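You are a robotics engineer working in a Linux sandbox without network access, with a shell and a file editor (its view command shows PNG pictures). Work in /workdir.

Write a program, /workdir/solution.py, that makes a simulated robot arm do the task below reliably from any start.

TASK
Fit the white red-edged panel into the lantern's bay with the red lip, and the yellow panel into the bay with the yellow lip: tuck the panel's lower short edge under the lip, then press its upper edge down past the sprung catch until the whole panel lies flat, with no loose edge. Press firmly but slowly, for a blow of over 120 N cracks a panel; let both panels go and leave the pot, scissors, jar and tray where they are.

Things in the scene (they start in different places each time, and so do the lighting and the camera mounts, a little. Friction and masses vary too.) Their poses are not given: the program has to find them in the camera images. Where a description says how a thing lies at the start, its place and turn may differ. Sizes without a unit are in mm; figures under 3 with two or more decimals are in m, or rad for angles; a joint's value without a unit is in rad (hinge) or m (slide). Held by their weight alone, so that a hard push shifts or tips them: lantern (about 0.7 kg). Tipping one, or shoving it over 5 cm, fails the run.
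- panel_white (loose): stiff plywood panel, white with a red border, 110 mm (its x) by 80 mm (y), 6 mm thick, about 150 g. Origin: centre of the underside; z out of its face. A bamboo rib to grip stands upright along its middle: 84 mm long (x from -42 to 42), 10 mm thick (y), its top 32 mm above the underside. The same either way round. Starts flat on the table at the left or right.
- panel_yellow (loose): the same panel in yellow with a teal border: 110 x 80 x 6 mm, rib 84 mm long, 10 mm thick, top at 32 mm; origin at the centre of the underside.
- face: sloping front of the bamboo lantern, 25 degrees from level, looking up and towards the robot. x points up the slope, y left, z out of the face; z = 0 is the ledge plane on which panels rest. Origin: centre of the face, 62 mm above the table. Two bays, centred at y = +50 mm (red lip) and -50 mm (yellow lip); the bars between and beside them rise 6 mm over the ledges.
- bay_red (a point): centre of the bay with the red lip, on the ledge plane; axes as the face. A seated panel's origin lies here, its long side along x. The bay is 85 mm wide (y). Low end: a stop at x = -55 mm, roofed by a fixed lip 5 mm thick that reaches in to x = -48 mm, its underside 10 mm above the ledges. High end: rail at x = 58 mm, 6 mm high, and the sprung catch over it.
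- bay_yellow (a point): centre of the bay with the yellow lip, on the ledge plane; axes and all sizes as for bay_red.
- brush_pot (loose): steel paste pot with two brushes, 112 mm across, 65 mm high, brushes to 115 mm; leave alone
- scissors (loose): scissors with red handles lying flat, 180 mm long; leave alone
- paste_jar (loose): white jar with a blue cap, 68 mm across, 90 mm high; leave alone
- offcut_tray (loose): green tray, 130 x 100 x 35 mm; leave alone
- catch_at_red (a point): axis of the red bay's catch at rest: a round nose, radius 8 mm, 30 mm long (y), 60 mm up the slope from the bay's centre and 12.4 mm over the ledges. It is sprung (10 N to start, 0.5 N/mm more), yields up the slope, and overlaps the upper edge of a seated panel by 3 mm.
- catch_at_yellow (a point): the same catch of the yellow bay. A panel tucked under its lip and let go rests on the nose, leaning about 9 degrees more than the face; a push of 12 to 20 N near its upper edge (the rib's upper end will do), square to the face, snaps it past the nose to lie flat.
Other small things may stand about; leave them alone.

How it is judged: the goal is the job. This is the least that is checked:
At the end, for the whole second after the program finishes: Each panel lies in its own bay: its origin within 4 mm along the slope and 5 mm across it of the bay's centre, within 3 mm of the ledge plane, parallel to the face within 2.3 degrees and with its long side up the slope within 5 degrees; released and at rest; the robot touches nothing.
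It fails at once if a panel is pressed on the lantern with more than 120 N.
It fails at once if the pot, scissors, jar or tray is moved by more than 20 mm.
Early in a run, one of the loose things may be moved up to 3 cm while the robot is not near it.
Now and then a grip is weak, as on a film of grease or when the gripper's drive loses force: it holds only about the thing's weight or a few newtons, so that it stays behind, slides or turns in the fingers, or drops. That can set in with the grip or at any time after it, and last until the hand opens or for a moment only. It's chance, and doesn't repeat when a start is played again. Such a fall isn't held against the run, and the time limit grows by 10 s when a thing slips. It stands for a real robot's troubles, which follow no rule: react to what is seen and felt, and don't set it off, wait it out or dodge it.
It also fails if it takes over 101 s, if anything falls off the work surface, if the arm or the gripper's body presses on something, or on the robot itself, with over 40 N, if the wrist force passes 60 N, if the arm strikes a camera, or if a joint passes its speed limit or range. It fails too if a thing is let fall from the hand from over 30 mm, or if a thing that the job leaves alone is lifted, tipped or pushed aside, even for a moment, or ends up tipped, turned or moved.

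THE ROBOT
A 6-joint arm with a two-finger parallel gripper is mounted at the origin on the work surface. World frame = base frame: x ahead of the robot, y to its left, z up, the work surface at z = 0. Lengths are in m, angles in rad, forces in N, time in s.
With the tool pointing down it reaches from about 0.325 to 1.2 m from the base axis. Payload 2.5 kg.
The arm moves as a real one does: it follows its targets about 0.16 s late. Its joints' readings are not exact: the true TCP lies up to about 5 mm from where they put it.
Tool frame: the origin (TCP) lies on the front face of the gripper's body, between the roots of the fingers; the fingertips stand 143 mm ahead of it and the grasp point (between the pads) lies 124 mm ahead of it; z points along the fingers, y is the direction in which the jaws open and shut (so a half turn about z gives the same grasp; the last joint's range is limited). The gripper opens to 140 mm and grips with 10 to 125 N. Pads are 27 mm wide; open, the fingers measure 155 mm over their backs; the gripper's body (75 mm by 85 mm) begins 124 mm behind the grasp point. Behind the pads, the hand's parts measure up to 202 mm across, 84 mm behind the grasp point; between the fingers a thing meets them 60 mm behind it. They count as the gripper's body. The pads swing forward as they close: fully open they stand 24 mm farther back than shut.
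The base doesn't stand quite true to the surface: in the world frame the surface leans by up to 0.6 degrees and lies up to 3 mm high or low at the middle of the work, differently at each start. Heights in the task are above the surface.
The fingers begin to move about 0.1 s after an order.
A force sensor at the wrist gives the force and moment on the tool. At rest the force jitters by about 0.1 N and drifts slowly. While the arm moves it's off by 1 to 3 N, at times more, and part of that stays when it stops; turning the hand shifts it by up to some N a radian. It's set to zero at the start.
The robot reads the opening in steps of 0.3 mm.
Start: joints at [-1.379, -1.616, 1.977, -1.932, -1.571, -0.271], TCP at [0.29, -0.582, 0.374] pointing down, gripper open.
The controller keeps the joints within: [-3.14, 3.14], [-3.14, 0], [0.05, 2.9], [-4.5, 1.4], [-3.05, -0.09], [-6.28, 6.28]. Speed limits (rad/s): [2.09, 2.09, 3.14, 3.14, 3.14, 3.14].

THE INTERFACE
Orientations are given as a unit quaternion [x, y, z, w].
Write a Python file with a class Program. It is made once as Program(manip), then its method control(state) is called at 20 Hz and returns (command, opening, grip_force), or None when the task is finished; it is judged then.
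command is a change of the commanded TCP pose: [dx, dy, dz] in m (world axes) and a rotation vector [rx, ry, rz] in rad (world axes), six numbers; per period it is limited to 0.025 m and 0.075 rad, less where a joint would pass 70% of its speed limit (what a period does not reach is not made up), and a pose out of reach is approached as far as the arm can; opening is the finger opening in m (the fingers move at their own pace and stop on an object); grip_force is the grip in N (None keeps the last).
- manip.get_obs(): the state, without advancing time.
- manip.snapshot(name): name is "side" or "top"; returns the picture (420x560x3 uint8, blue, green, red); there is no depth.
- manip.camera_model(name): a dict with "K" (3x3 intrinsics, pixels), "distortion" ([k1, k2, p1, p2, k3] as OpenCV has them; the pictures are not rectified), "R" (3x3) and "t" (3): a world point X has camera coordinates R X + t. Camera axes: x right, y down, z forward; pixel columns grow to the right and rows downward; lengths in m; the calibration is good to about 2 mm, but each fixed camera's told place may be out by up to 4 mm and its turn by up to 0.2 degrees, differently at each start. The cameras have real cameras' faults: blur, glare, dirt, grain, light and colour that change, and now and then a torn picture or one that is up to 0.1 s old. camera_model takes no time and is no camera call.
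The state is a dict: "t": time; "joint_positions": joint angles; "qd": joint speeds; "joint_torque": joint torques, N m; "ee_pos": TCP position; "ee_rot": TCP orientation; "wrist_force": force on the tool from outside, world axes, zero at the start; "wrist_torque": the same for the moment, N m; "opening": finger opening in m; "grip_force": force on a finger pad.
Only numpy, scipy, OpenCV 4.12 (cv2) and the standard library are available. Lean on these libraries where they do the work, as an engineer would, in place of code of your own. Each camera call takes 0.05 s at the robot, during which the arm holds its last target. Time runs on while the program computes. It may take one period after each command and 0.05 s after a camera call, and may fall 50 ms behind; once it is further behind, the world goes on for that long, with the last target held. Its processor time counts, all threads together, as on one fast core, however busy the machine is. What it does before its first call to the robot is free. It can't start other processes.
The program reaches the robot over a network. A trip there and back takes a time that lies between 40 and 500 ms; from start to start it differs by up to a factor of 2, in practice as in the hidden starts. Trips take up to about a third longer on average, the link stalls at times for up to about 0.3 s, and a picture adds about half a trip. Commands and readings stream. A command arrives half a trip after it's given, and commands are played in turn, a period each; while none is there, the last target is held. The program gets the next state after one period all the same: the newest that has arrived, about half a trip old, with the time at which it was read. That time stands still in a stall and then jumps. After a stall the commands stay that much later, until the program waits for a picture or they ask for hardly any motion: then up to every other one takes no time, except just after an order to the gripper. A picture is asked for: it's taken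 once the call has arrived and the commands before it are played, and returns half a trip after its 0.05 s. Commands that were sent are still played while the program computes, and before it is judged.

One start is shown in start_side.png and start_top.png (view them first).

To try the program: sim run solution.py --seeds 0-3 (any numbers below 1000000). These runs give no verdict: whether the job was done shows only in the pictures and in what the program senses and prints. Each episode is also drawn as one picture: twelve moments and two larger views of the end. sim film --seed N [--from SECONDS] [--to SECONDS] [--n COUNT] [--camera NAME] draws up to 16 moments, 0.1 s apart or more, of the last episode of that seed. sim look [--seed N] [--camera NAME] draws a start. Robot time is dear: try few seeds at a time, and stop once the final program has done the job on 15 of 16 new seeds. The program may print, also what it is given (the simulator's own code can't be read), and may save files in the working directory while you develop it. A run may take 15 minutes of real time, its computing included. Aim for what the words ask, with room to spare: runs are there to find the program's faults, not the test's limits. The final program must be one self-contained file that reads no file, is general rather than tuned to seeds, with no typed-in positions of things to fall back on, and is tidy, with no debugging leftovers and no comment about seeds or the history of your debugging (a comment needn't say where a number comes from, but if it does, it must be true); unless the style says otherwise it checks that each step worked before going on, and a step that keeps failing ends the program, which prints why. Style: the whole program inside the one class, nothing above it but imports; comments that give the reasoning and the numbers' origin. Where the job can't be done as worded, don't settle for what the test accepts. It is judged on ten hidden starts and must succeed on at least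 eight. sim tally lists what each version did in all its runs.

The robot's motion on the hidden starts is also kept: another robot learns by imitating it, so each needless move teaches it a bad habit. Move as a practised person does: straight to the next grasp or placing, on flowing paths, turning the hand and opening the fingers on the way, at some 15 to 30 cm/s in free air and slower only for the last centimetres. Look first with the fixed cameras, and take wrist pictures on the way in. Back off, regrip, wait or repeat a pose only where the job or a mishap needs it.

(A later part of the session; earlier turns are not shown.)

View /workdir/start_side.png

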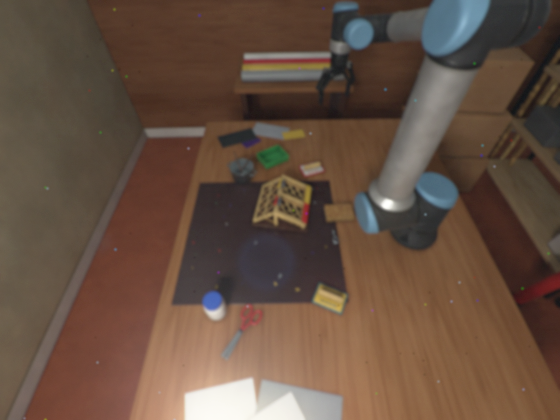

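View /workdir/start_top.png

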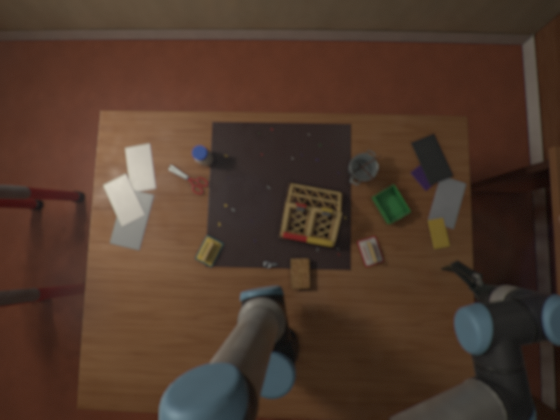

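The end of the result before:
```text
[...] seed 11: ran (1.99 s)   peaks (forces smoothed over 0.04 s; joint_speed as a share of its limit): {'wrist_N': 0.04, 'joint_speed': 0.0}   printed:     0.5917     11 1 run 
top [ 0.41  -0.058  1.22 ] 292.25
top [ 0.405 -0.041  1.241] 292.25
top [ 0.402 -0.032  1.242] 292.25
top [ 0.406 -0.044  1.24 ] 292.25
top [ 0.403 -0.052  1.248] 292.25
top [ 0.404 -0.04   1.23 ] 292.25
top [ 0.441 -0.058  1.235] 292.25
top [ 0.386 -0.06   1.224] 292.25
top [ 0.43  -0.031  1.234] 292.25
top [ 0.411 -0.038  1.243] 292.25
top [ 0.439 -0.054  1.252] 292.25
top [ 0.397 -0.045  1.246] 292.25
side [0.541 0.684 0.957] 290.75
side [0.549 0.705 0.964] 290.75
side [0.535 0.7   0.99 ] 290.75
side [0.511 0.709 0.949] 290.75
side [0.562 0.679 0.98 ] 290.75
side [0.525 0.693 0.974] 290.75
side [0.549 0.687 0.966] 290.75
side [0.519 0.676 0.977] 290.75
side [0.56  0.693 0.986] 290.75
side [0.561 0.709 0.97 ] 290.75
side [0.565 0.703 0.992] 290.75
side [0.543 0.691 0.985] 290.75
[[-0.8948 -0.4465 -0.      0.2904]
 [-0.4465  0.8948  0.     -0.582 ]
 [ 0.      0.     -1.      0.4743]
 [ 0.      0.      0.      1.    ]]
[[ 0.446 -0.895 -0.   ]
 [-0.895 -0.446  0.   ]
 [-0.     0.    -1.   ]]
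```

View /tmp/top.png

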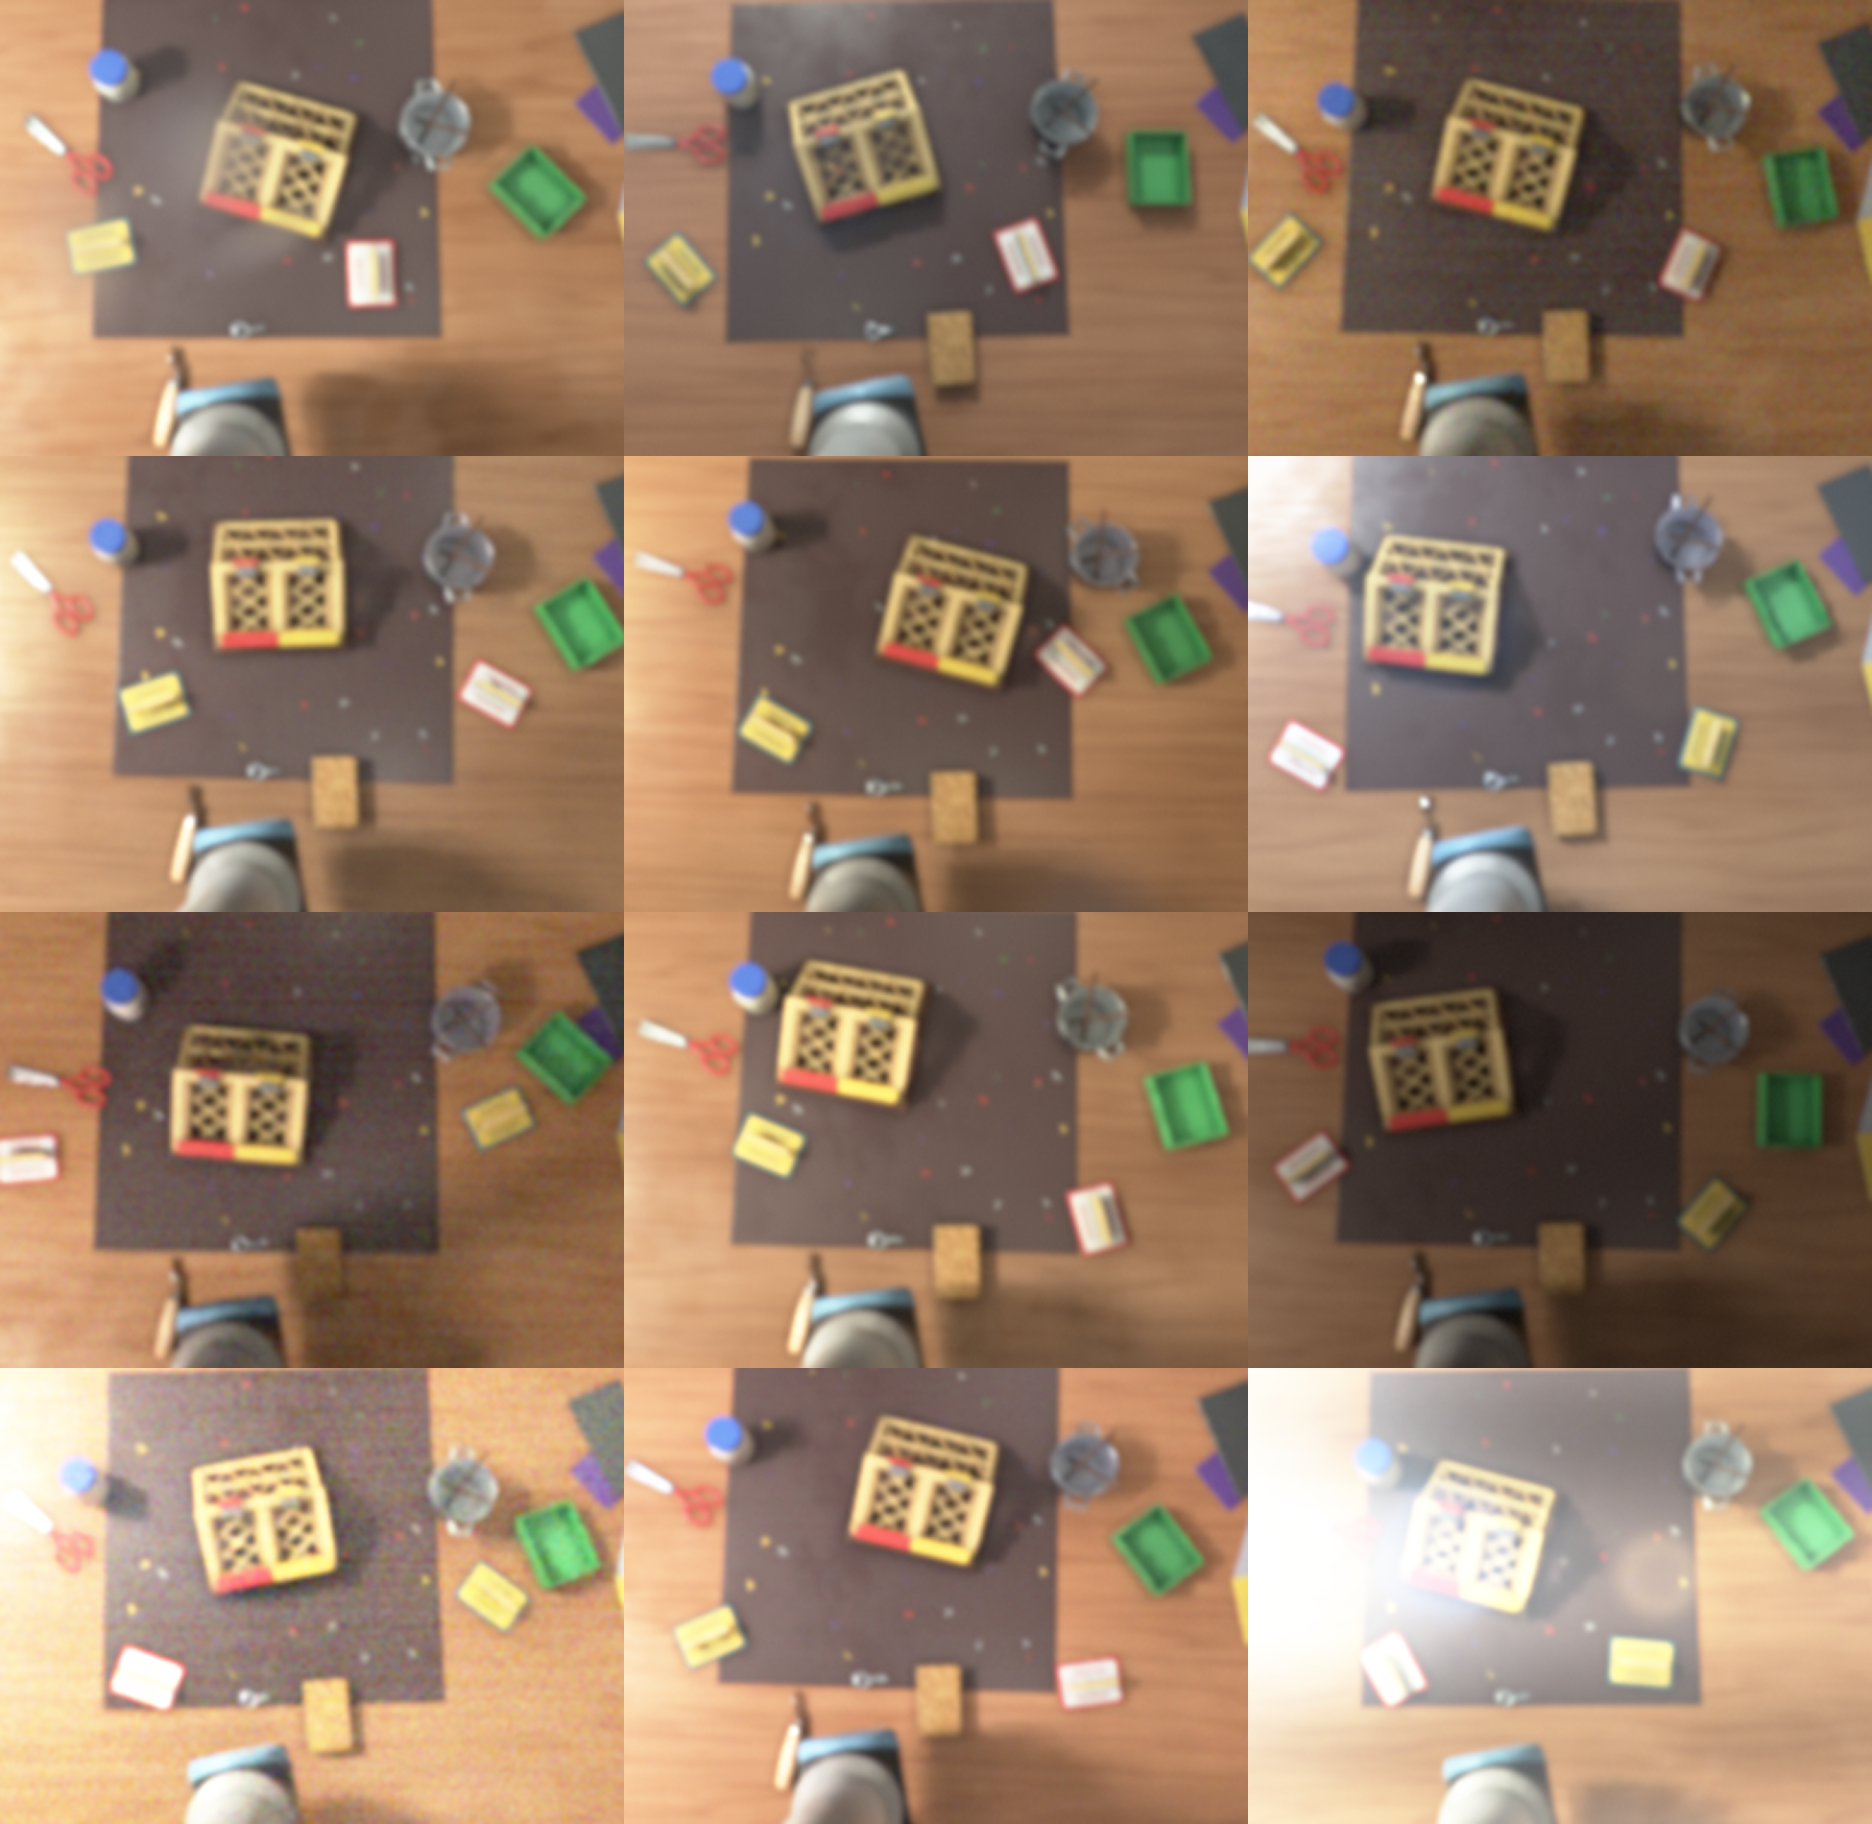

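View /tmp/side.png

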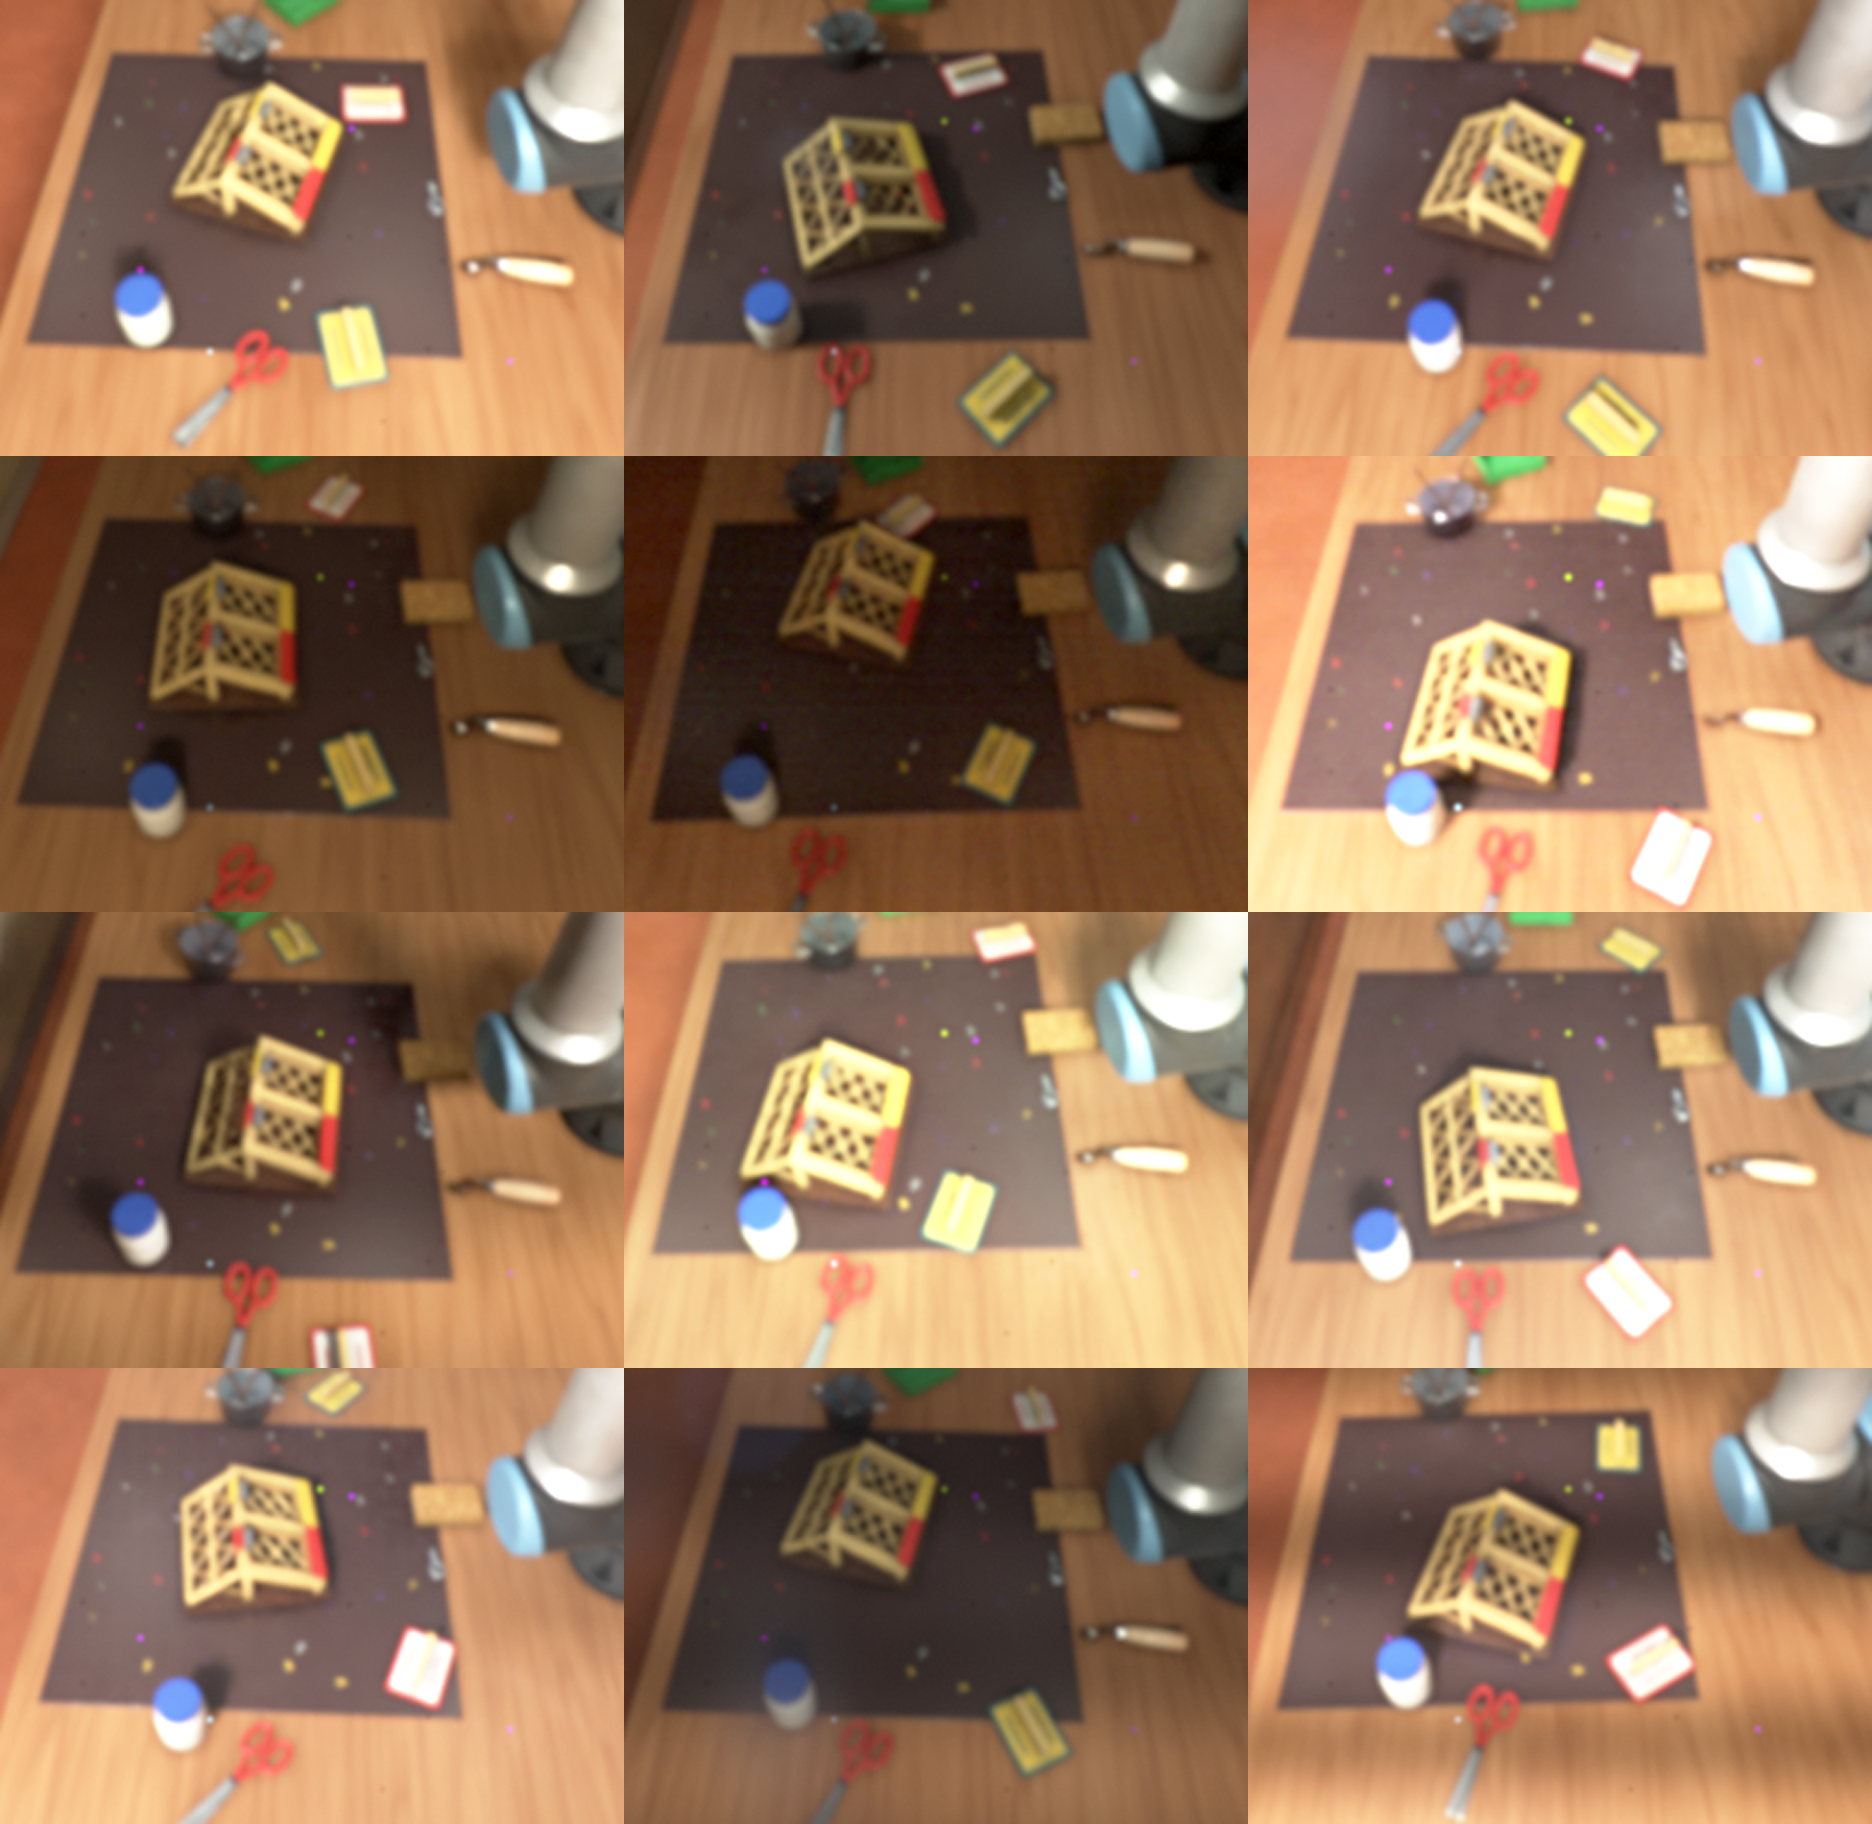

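```bash
cd /workdir; cat > u.py <<'E'
import pickle,cv2,numpy as np
from scipy.spatial.transform import Rotation as Ro
from scipy.optimize import minimize
def load(k): return pickle.load(open('data/p%d.pkl'%k,'rb'))
def proj(m,X):
    c=X@m['R'].T+m['t'];n=c[...,:2]/c[...,2:];r=(n**2).sum(-1,keepdims=True)
    n=n*(1+m['distortion'][0]*r)
    return n*m['K'][0,0]+m['K'][:2,2]
def face(x,y,yaw,z=.062):
    T=np.eye(4);T[:3,:3]=Ro.from_euler('ZY',[yaw,-np.radians(25)]).as_matrix();T[:3,3]=x,y,z;return T
def rect(im,m,T,hx,hy,res,z=0):
    x=np.arange(hx,-hx-1e-9,-res);y=np.arange(hy,-hy-1e-9,-res)
    X,Y=np.meshgrid(x,y,indexing='ij');P=np.stack([X,Y,0*X+z],-1)@T[:3,:3].T+T[:3,3]
    uv=proj(m,P).astype(np.float32)
    return cv2.remap(im,uv[...,0],uv[...,1],cv2.INTER_CUBIC)
E
cat > v2.py <<'E'
from u import *
res=.002
x=np.arange(.076,-.0761,-res);y=np.arange(.11,-.1101,-res);X,Y=np.meshgrid(x,y,indexing='ij')
t=np.zeros(X.shape+(3,),np.float32)+(.2,.2,.25)
t[(abs(X)<.07)&(abs(Y)<.103)]=(.4,.7,.85)
t[(abs(X)<.046)&(abs(abs(Y)-.05)<.033)]=(.3,.45,.5)
t[(X<-.048)&(X>-.068)&(Y>0)&(Y<.095)]=(.25,.25,.85)
t[(X<-.048)&(X>-.068)&(Y<0)&(Y>-.095)]=(.2,.8,.9)
t=cv2.GaussianBlur(t,(0,0),2.5)
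def ncc(a,b):
    a=a-a.mean((0,1));b=b-b.mean((0,1));return (a*b).sum()/np.sqrt((a*a).sum()*(b*b).sum())
P={}
for k in range(12):
    d=load(k)
    for c in('top','side'):
        im=d[c][0].astype(np.float32)/255
        f=lambda p:-ncc(rect(im,d[c+'_m'],face(*p),.076,.11,res,.005),t)
        if c=='top':
            b=min(((f((x,y,a)),(x,y,a)) for x in np.arange(.48,.68,.02) for y in np.arange(-.18,.2,.02) for a in(-.2,0,.2)))[1]
        r=minimize(f,b,method='Nelder-Mead',options=dict(initial_simplex=np.array(b)+np.vstack([np.zeros(3),np.diag([.005,.005,.05])])))
        P[k,c]=r.x;print(k,c,r.x.round(4),round(r.fun,2))
pickle.dump(P,open('/tmp/P.pkl','wb'))
# congeal on the lattice
out=[]
for c in('top','side'):
    for it in range(3):
        ims={k:load(k) for k in range(11)}
        R=lambda k,p,*a:rect(ims[k][c][0].astype(np.float32)/255,ims[k][c+'_m'],face(*p),*a)
        mean=np.mean([R(k,P[k,c],.06,.096,res,0) for k in ims],0)
        for k in ims:
            b=P[k,c];P[k,c]=minimize(lambda p:-ncc(R(k,p,.06,.096,res,0),mean),b,method='Nelder-Mead',options=dict(initial_simplex=np.array(b)+np.vstack([np.zeros(3),np.diag([.002,.002,.02])]))).x
    a=np.mean([R(k,P[k,c],.1,.13,.00025,0) for k in ims],0)
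    a=a+2.0*(a-cv2.GaussianBlur(a,(0,0),20))
    a=(np.clip(a,0,1)*255).astype(np.uint8)
    for i in range(0,a.shape[0],40):
        for j in range(0,a.shape[1],40): cv2.circle(a,(j,i),4 if (i==400 or j==520) else 2,(255,0,0),-1)
    out.append(a)
cv2.imwrite('/tmp/a.png',np.vstack(out))
pickle.dump(P,open('/tmp/P.pkl','wb'))
E
python3 v2.py
```

View /tmp/a.png

```text
0 top [ 0.5756 -0.0107 -0.2918] -0.52
0 side [ 0.5751 -0.0063 -0.4162] -0.55
1 top [0.6009 0.0491 0.2725] -0.49
1 side [0.6002 0.0475 0.2336] -0.48
2 top [ 0.5873  0.0262 -0.2529] -0.53
2 side [ 0.5931  0.0316 -0.3696] -0.57
3 top [0.6082 0.0149 0.0569] -0.53
3 side [ 0.6096  0.0204 -0.049 ] -0.51
4 top [ 0.5919 -0.0732 -0.2712] -0.54
4 side [ 0.5987 -0.0698 -0.3482] -0.56
5 top [ 0.5845  0.1458 -0.1003] -0.48
5 side [ 0.5909  0.1437 -0.269 ] -0.41
6 top [ 0.5324  0.0494 -0.0482] -0.53
6 side [ 0.5393  0.051  -0.1857] -0.58
7 top [ 0.6353  0.1088 -0.1136] -0.52
7 side [ 0.6433  0.1077 -0.3225] -0.47
8 top [0.5884 0.1197 0.1744] -0.53
8 side [0.5793 0.126  0.1528] -0.48
9 top [0.5933 0.0101 0.181 ] -0.44
9 side [0.6001 0.0152 0.0208] -0.47
10 top [ 0.6159 -0.0452 -0.1868] -0.54
10 side [ 0.6197 -0.037  -0.2859] -0.55
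11 top [0.5185 0.0974 0.7197] -0.4
11 side [0.551  0.117  0.2298] -0.24
```

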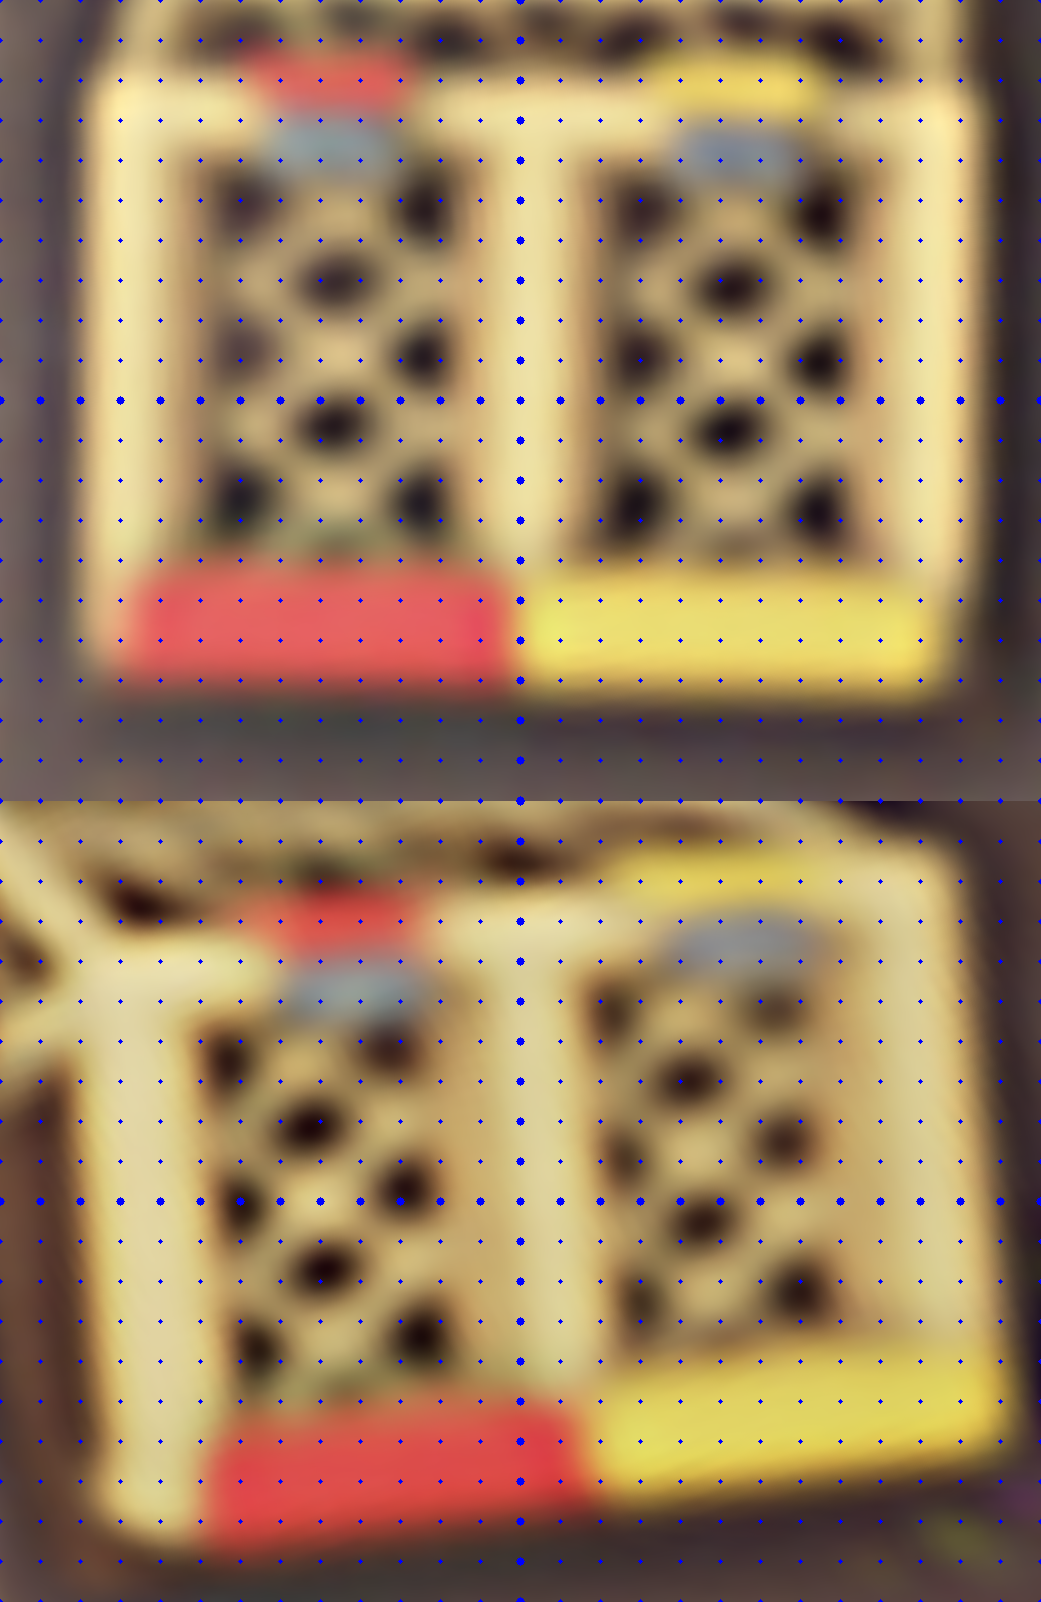

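```bash
cd /workdir; cat > m.py <<'E'
from u import *
import time
cv2.setNumThreads(1)
def box(x,y,z,cls):
    (a,b),(c,d),(e,f)=x,sorted(y),z
    q=[[(a,c,f),(b,c,f),(b,d,f),(a,d,f)],[(b,c,e),(b,d,e),(b,d,f),(b,c,f)],[(a,d,e),(a,c,e),(a,c,f),(a,d,f)],[(b,d,e),(a,d,e),(a,d,f),(b,d,f)],[(a,c,e),(b,c,e),(b,c,f),(a,c,f)]]
    return list(zip(q,cls))
def flat(x,y,z,c): return box(x,y,(z,z),[c])
LP=dict(W=108,x0=-67,x1=70,lipy0=1,lipy1=97,lipx=-67,ledge=10,lz=-6,pitch=36,slope=.8,sw=5,lx=0,ly=0,ledz=-6,hx0=70,hx1=82,hz=20,hy=20,ledx=52,ledx0=-52,nz=16,sig=1.4)
def lantern(p):
    globals().update(p);F=[]
    F+=flat((x0,x1),(-W+8,W-8),lz,1)
    for yc in(50,-50):
        for k in(-1,0,1):
            for s in(1,-1):
                a,b=lx+k*pitch-s*slope*36,lx+k*pitch+s*slope*36
                F.append(([(a-sw,yc+ly-36,lz),(a+sw,yc+ly-36,lz),(b+sw,yc+ly+36,lz),(b-sw,yc+ly+36,lz)],2))
    L=[3,4,4,4,4];B=[5,6,6,6,6]
    F+=box((ledx,60),(-93,93),(ledz,0),L)+box((-60,ledx0),(-93,93),(ledz,0),L)
    for y in((-93,-92.5+ledge),(-7.5-ledge,7.5+ledge),(92.5-ledge,93)): F+=box((-58,58),y,(ledz,0),L)
    F+=box((58,x1),(-W,W),(0,6),B)
    for y in((-W,-92.5),(-7.5,7.5),(92.5,W)): F+=box((x0,58),y,(0,6),[5])+box((x0,58),y,(0,6),B)[3:]
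    for s,c in((-1,7),(1,8)):
        F+=box((lipx,-55),(s*lipy0,s*lipy1),(0,10),[c]*5)+box((lipx,-48),(s*lipy0,s*lipy1),(10,15),[c]*5)
        F+=box((hx0,hx1),(s*50-hy,s*50+hy),(6,hz),[c]*5)
        F+=box((53,67),(s*35,s*65),(8,nz),[9]*5)
    return np.array([f[0] for f in F])*1e-3,np.array([f[1] for f in F])
PP=dict(b=5,bz=6,sig=1.4,rz=32,ry=5)
def panel(p):
    globals().update(p)
    F=box((-55,55),(-40,40),(0,6),[1]*5)+flat((b-55,55-b),(b-40,40-b),6,2)+flat((-42,42),(0,22),6,6)+flat((-42,42),(-22,0),6,7)+box((-42,42),(-ry,ry),(6,rz),[3,4,4,5,5])
    return np.array([f[0] for f in F])*1e-3,np.array([f[1] for f in F])
class View:
    def __init__(s,im,m,gamma=1):
        s.im=(cv2.undistort(im,m['K'],m['distortion']).astype(np.float32)/255)**gamma
        s.P=m['K']@np.c_[m['R'],m['t']]
    def pr(s,T,V):
        M=s.P@T;h=V@M[:,:3].T+M[:,3];return h[...,:2]/h[...,2:]
S=6
def cover(v,T,mod,roi,sig):
    V,C=mod;x,y,w,h=roi;n=C.max()+1
    uv=(v.pr(T,V)-(x,y)+.5)*S-.5
    a,b=uv[:,2]-uv[:,0],uv[:,3]-uv[:,1]
    vis=a[:,0]*b[:,1]-a[:,1]*b[:,0]<0
    lab=np.zeros((h*S,w*S),np.uint8)
    for q,c in zip(np.round(uv[vis]*16).astype(np.int32),C[vis]): cv2.fillConvexPoly(lab,q,int(c),8,4)
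    idx=((np.arange(h*S)//S*w)[:,None]+np.arange(w*S)//S)*n
    cov=np.bincount((idx+lab).ravel(),minlength=h*w*n).reshape(h,w,n).astype(np.float32)/S**2
    return cv2.GaussianBlur(cov,(0,0),sig)
class Fit:
    def __init__(s,v,T,mod,sig,lim):
        s.v=v;uv=v.pr(T,mod[0]).reshape(-1,2);lo=np.floor(uv.min(0)).astype(int)-6;hi=np.ceil(uv.max(0)).astype(int)+7
        s.roi=(*lo,*(hi-lo));s.im=v.im[lo[1]:hi[1],lo[0]:hi[0]]
        s.mask=cover(v,T,mod,s.roi,sig)[...,0]<lim
        yy,xx=np.nonzero(s.mask);xx=(xx-xx.mean())/30;yy=(yy-yy.mean())/30
        s.poly=np.c_[xx,yy,xx*xx,xx*yy,yy*yy];s.obs=s.im[s.mask]
    def res(s,T,mod,sig):
        c=cover(s.v,T,mod,s.roi,sig)[s.mask];A=np.c_[c,s.poly*(1-c[:,:1]),s.poly*c[:,:1]]
        s.col=np.linalg.solve(A.T@A+1e-3*np.eye(A.shape[1]),A.T@s.obs)
        return (A@s.col-s.obs).ravel()
def gn(f,x,st,it):
    x=np.array(x,float);st=np.array(st)
    for i in range(it):
        r=f(x);J=np.array([(f(x+d)-f(x-d))/2 for d in np.diag(st)]).T
        x+=np.clip(np.linalg.lstsq(J,-r,rcond=None)[0],-4,4)*st
    return x,f(x).std()
E
cat > v3.py <<'E'
from m import *
P=pickle.load(open('/tmp/P.pkl','rb'));mod=lantern(LP)
import sys
g=float(sys.argv[1])
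V={};X={};SG={}
for k in range(11):
    d=load(k);p=P[k,'top']+(.008,0,0)
    for c in('top','side'):
        V[k,c]=v=View(d[c][0],d[c+'_m'],g)
        for j in range(2):
            F=Fit(v,face(*p),mod,1.4,.15);p,e=gn(lambda x:F.res(face(*x),mod,1.4),p,[.001,.001,.01],5)
        X[k,c]=p;SG[k,c]=1.4
names=[n for n in LP if n not in('sig','x0')];p=dict(LP)
st=np.array([{'slope':.04}.get(n,.7) for n in names])
for it in range(5):
    mod=lantern(p);H=np.eye(len(names))*3;b=np.zeros(len(names));E=[]
    mods=[(lantern({**p,n:p[n]+s}),lantern({**p,n:p[n]-s})) for n,s in zip(names,st)]
    for key,v in V.items():
        F=Fit(v,face(*X[key]),mod,1.4,.15)
        f=lambda x:F.res(face(*x[:3]),mod,x[3]);s4=[.001,.001,.01,.05]
        x,e=gn(f,[*X[key],SG[key]],s4,2);X[key]=x[:3];SG[key]=x[3];E.append(e/F.obs.std())
        T=face(*x[:3]);J=np.array([(F.res(T,a,x[3])-F.res(T,c,x[3]))/2 for a,c in mods]).T/e
        Jp=np.array([(f(x+d)-f(x-d))/2 for d in np.diag(s4)]).T
        J-=Jp@np.linalg.lstsq(Jp,J,rcond=None)[0];H+=J.T@J;b-=J.T@f(x)/e
    for n,dd in zip(names,np.clip(np.linalg.solve(H,b),-3,3)*st):p[n]+=dd
    print(np.mean(E),{n:round(float(x),2) for n,x in p.items()})
mod=lantern(p);ims=[]
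for k in range(11):
    print(k,X[k,'top'].round(4),((X[k,'side']-X[k,'top'])*[1e3,1e3,57.3]).round(2),round(SG[k,'top'],2),round(SG[k,'side'],2))
for key in[(3,'top'),(3,'side'),(2,'top'),(2,'side'),(1,'top'),(1,'side')]:
    F=Fit(V[key],face(*X[key]),mod,1.4,.15);r=F.res(face(*X[key]),mod,SG[key]).reshape(-1,3)
    a=F.im*0;a[F.mask]=F.obs+r;b=F.im*0;b[F.mask]=.5+3*r
    ims.append(cv2.resize(np.hstack([F.im,a,b]),(1200,300),interpolation=cv2.INTER_CUBIC));print(F.col[:10].round(2).tolist())
cv2.imwrite('/tmp/a%s.png'%sys.argv[1],np.clip(np.vstack(ims)*255,0,255));pickle.dump((X,p),open('/tmp/X%s.pkl'%sys.argv[1],'wb'))
E
export OMP_NUM_THREADS=1; python3 v3.py 1 >/tmp/o1 & python3 v3.py 2.2 >/tmp/o2; wait; cat /tmp/o1; head -16 /tmp/o2
```

View /tmp/a1.png

```text
0.20589506224703943 {'W': 108.74, 'x0': -67.0, 'x1': 71.83, 'lipy0': 2.63, 'lipy1': 94.9, 'lipx': -66.65, 'ledge': 11.55, 'lz': -6.38, 'pitch': 36.57, 'slope': 0.79, 'sw': 6.32, 'lx': -0.18, 'ly': 0.97, 'ledz': -8.1, 'hx0': 68.16, 'hx1': 81.48, 'hz': 18.77, 'hy': 18.94, 'ledx': 50.18, 'ledx0': -52.59, 'nz': 18.1, 'sig': 1.4}
0.19600194391146922 {'W': 108.97, 'x0': -67.0, 'x1': 73.12, 'lipy0': 2.95, 'lipy1': 94.5, 'lipx': -65.85, 'ledge': 11.8, 'lz': -5.92, 'pitch': 36.51, 'slope': 0.79, 'sw': 6.37, 'lx': 0.02, 'ly': 1.11, 'ledz': -8.1, 'hx0': 66.06, 'hx1': 80.51, 'hz': 18.53, 'hy': 17.92, 'ledx': 50.51, 'ledx0': -52.7, 'nz': 19.87, 'sig': 1.4}
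0.19511812946928878 {'W': 108.95, 'x0': -67.0, 'x1': 73.33, 'lipy0': 3.24, 'lipy1': 94.44, 'lipx': -65.25, 'ledge': 11.6, 'lz': -6.29, 'pitch': 36.58, 'slope': 0.79, 'sw': 6.28, 'lx': 0.02, 'ly': 1.16, 'ledz': -8.65, 'hx0': 63.96, 'hx1': 78.78, 'hz': 18.54, 'hy': 17.81, 'ledx': 51.24, 'ledx0': -53.03, 'nz': 20.2, 'sig': 1.4}
0.19437672648665297 {'W': 109.03, 'x0': -67.0, 'x1': 73.26, 'lipy0': 3.35, 'lipy1': 94.49, 'lipx': -64.9, 'ledge': 11.56, 'lz': -6.3, 'pitch': 36.61, 'slope': 0.79, 'sw': 6.53, 'lx': 0.11, 'ly': 1.25, 'ledz': -8.85, 'hx0': 63.42, 'hx1': 77.73, 'hz': 18.33, 'hy': 18.11, 'ledx': 52.21, 'ledx0': -53.3, 'nz': 20.12, 'sig': 1.4}
0.19384192581541726 {'W': 109.0, 'x0': -67.0, 'x1': 73.18, 'lipy0': 3.38, 'lipy1': 94.58, 'lipx': -64.61, 'ledge': 11.57, 'lz': -6.19, 'pitch': 36.66, 'slope': 0.79, 'sw': 6.55, 'lx': 0.18, 'ly': 1.28, 'ledz': -8.7, 'hx0': 63.02, 'hx1': 77.17, 'hz': 18.66, 'hy': 18.0, 'ledx': 53.46, 'ledx0': -53.41, 'nz': 20.63, 'sig': 1.4}
0 [ 0.5832 -0.0101 -0.3001] [-6.44 -0.78  0.45] 1.73 1.17
1 [0.6093 0.0522 0.2625] [  2.33 -10.55  -0.18] 2.28 1.98
2 [ 0.5936  0.0221 -0.2495] [ 1.19  4.14 -0.04] 1.58 1.24
3 [0.6155 0.0109 0.0404] [-1.6   1.14 -0.01] 1.63 1.31
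4 [ 0.5976 -0.0781 -0.2597] [2.39 1.15 0.55] 1.59 1.37
5 [ 0.5929  0.1444 -0.1434] [ 0.78 -0.53  0.07] 1.67 1.11
6 [ 0.5431  0.0457 -0.0741] [ 1.25  1.2  -0.01] 1.53 1.26
7 [ 0.6441  0.1038 -0.1662] [ 2.71 -0.19 -0.  ] 1.4 1.21
8 [0.5951 0.1168 0.1674] [-3.52 -2.95  0.22] 1.77 1.13
9 [0.6044 0.0067 0.1604] [-4.26  5.85 -0.28] 1.5 1.1
10 [ 0.6245 -0.0512 -0.2179] [-2.    5.82  0.43] 1.42 1.34
[[0.36, 0.5, 0.6], [0.12, 0.14, 0.2], [0.53, 0.77, 0.87], [0.46, 0.72, 0.9], [-0.18, -0.47, -0.49], [0.69, 0.98, 1.02], [0.26, 0.3, 0.43], [0.52, 1.07, 1.17], [0.41, 0.49, 1.08], [0.65, 0.63, 0.63]]
[[0.03, 0.2, 0.63], [0.02, 0.08, 0.15], [0.22, 0.41, 0.51], [0.17, 0.33, 0.45], [0.23, 0.45, 0.6], [0.31, 0.55, 0.68], [0.26, 0.52, 0.65], [0.19, 0.57, 0.72], [0.15, 0.24, 0.67], [0.32, 0.37, 0.41]]
[[0.15, 0.47, 0.5], [0.06, 0.09, 0.14], [0.38, 0.58, 0.68], [0.33, 0.53, 0.66], [0.04, -0.03, 0.07], [0.5, 0.77, 0.9], [0.01, -0.02, 0.0], [0.35, 0.79, 0.95], [0.29, 0.35, 0.87], [0.37, 0.39, 0.41]]
[[0.17, 0.12, 0.42], [0.16, 0.23, 0.32], [0.47, 0.7, 0.82], [0.43, 0.67, 0.86], [0.55, 0.8, 0.97], [0.67, 0.96, 1.02], [0.65, 0.97, 0.98], [0.48, 1.0, 1.09], [0.39, 0.46, 1.05], [0.59, 0.61, 0.63]]
[[0.11, 0.21, 0.36], [0.17, 0.04, 0.04], [0.42, 0.59, 0.66], [0.28, 0.41, 0.5], [0.1, -0.09, 0.04], [0.56, 0.75, 0.83], [1.57, 1.79, 1.7], [0.55, 0.94, 1.06], [0.53, 0.54, 1.0], [0.53, 0.42, 0.36]]
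[[0.22, 0.38, 0.55], [-0.04, -0.06, -0.01], [0.22, 0.37, 0.43], [0.01, 0.07, 0.17], [0.27, 0.47, 0.54], [0.41, 0.6, 0.66], [0.46, 0.79, 0.83], [0.25, 0.7, 0.82], [0.16, 0.15, 0.74], [0.35, 0.34, 0.35]]
0.2028075341620916 {'W': 108.5, 'x0': -67.0, 'x1': 71.27, 'lipy0': 1.21, 'lipy1': 96.76, 'lipx': -65.69, 'ledge': 10.59, 'lz': -6.25, 'pitch': 36.64, 'slope': 0.79, 'sw': 4.96, 'lx': -0.06, 'ly': 1.13, 'ledz': -7.91, 'hx0': 67.92, 'hx1': 80.71, 'hz': 20.08, 'hy': 18.88, 'ledx': 50.74, 'ledx0': -52.47, 'nz': 18.1, 'sig': 1.4}
0.1953386692842699 {'W': 108.57, 'x0': -67.0, 'x1': 72.12, 'lipy0': 1.17, 'lipy1': 96.98, 'lipx': -64.22, 'ledge': 10.89, 'lz': -5.52, 'pitch': 36.61, 'slope': 0.78, 'sw': 4.81, 'lx': 0.08, 'ly': 1.53, 'ledz': -7.41, 'hx0': 65.82, 'hx1': 79.48, 'hz': 19.93, 'hy': 17.63, 'ledx': 51.43, 'ledx0': -52.53, 'nz': 20.2, 'sig': 1.4}
0.19360321907635883 {'W': 108.48, 'x0': -67.0, 'x1': 72.35, 'lipy0': 1.12, 'lipy1': 97.53, 'lipx': -63.08, 'ledge': 10.76, 'lz': -5.23, 'pitch': 36.63, 'slope': 0.78, 'sw': 5.06, 'lx': 0.25, 'ly': 1.8, 'ledz': -7.41, 'hx0': 63.72, 'hx1': 78.19, 'hz': 20.91, 'hy': 17.29, 'ledx': 52.83, 'ledx0': -52.89, 'nz': 21.28, 'sig': 1.4}
0.19290874983487247 {'W': 108.5, 'x0': -67.0, 'x1': 72.41, 'lipy0': 0.96, 'lipy1': 97.92, 'lipx': -62.45, 'ledge': 10.86, 'lz': -5.12, 'pitch': 36.65, 'slope': 0.78, 'sw': 5.07, 'lx': 0.38, 'ly': 1.96, 'ledz': -7.09, 'hx0': 61.86, 'hx1': 77.69, 'hz': 20.08, 'hy': 18.14, 'ledx': 54.47, 'ledx0': -53.11, 'nz': 21.49, 'sig': 1.4}
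0.19269871107325273 {'W': 108.08, 'x0': -67.0, 'x1': 72.23, 'lipy0': 1.1, 'lipy1': 98.48, 'lipx': -61.41, 'ledge': 11.0, 'lz': -4.56, 'pitch': 36.61, 'slope': 0.79, 'sw': 4.86, 'lx': 0.55, 'ly': 2.22, 'ledz': -6.38, 'hx0': 62.15, 'hx1': 77.42, 'hz': 19.97, 'hy': 18.35, 'ledx': 55.28, 'ledx0': -53.29, 'nz': 22.3, 'sig': 1.4}
0 [ 0.5832 -0.0108 -0.3042] [-6.38  0.3   0.81] 1.78 1.14
1 [0.6097 0.0519 0.2611] [  1.32 -10.11  -0.17] 2.07 1.87
2 [ 0.5938  0.0209 -0.2518] [0.93 5.52 0.1 ] 1.68 1.24
3 [0.6153 0.0103 0.0325] [-1.74  1.28  0.33] 1.79 1.48
4 [ 0.598  -0.0786 -0.2632] [2.01 1.47 0.65] 1.76 1.44
5 [ 0.5929  0.1433 -0.1429] [0.8  0.71 0.18] 1.81 1.16
6 [ 0.5435  0.0451 -0.0745] [1.18 1.97 0.02] 1.61 1.28
7 [ 0.644   0.103  -0.1679] [2.81 0.71 0.14] 1.43 1.24
8 [0.5962 0.115  0.1595] [-4.54 -1.13  0.53] 2.13 1.2
9 [0.6045 0.0063 0.158 ] [-4.59  6.46 -0.68] 1.66 1.25
10 [ 0.6246 -0.0516 -0.2193] [-1.95  6.18  0.65] 1.48 1.43
[ WARN:0@24.860] global loadsave.cpp:1063 imwrite_ Unsupported depth image for selected encoder is fallbacked to CV_8U.
[ WARN:0@25.460] global loadsave.cpp:1063 imwrite_ Unsupported depth image for selected encoder is fallbacked to CV_8U.
```

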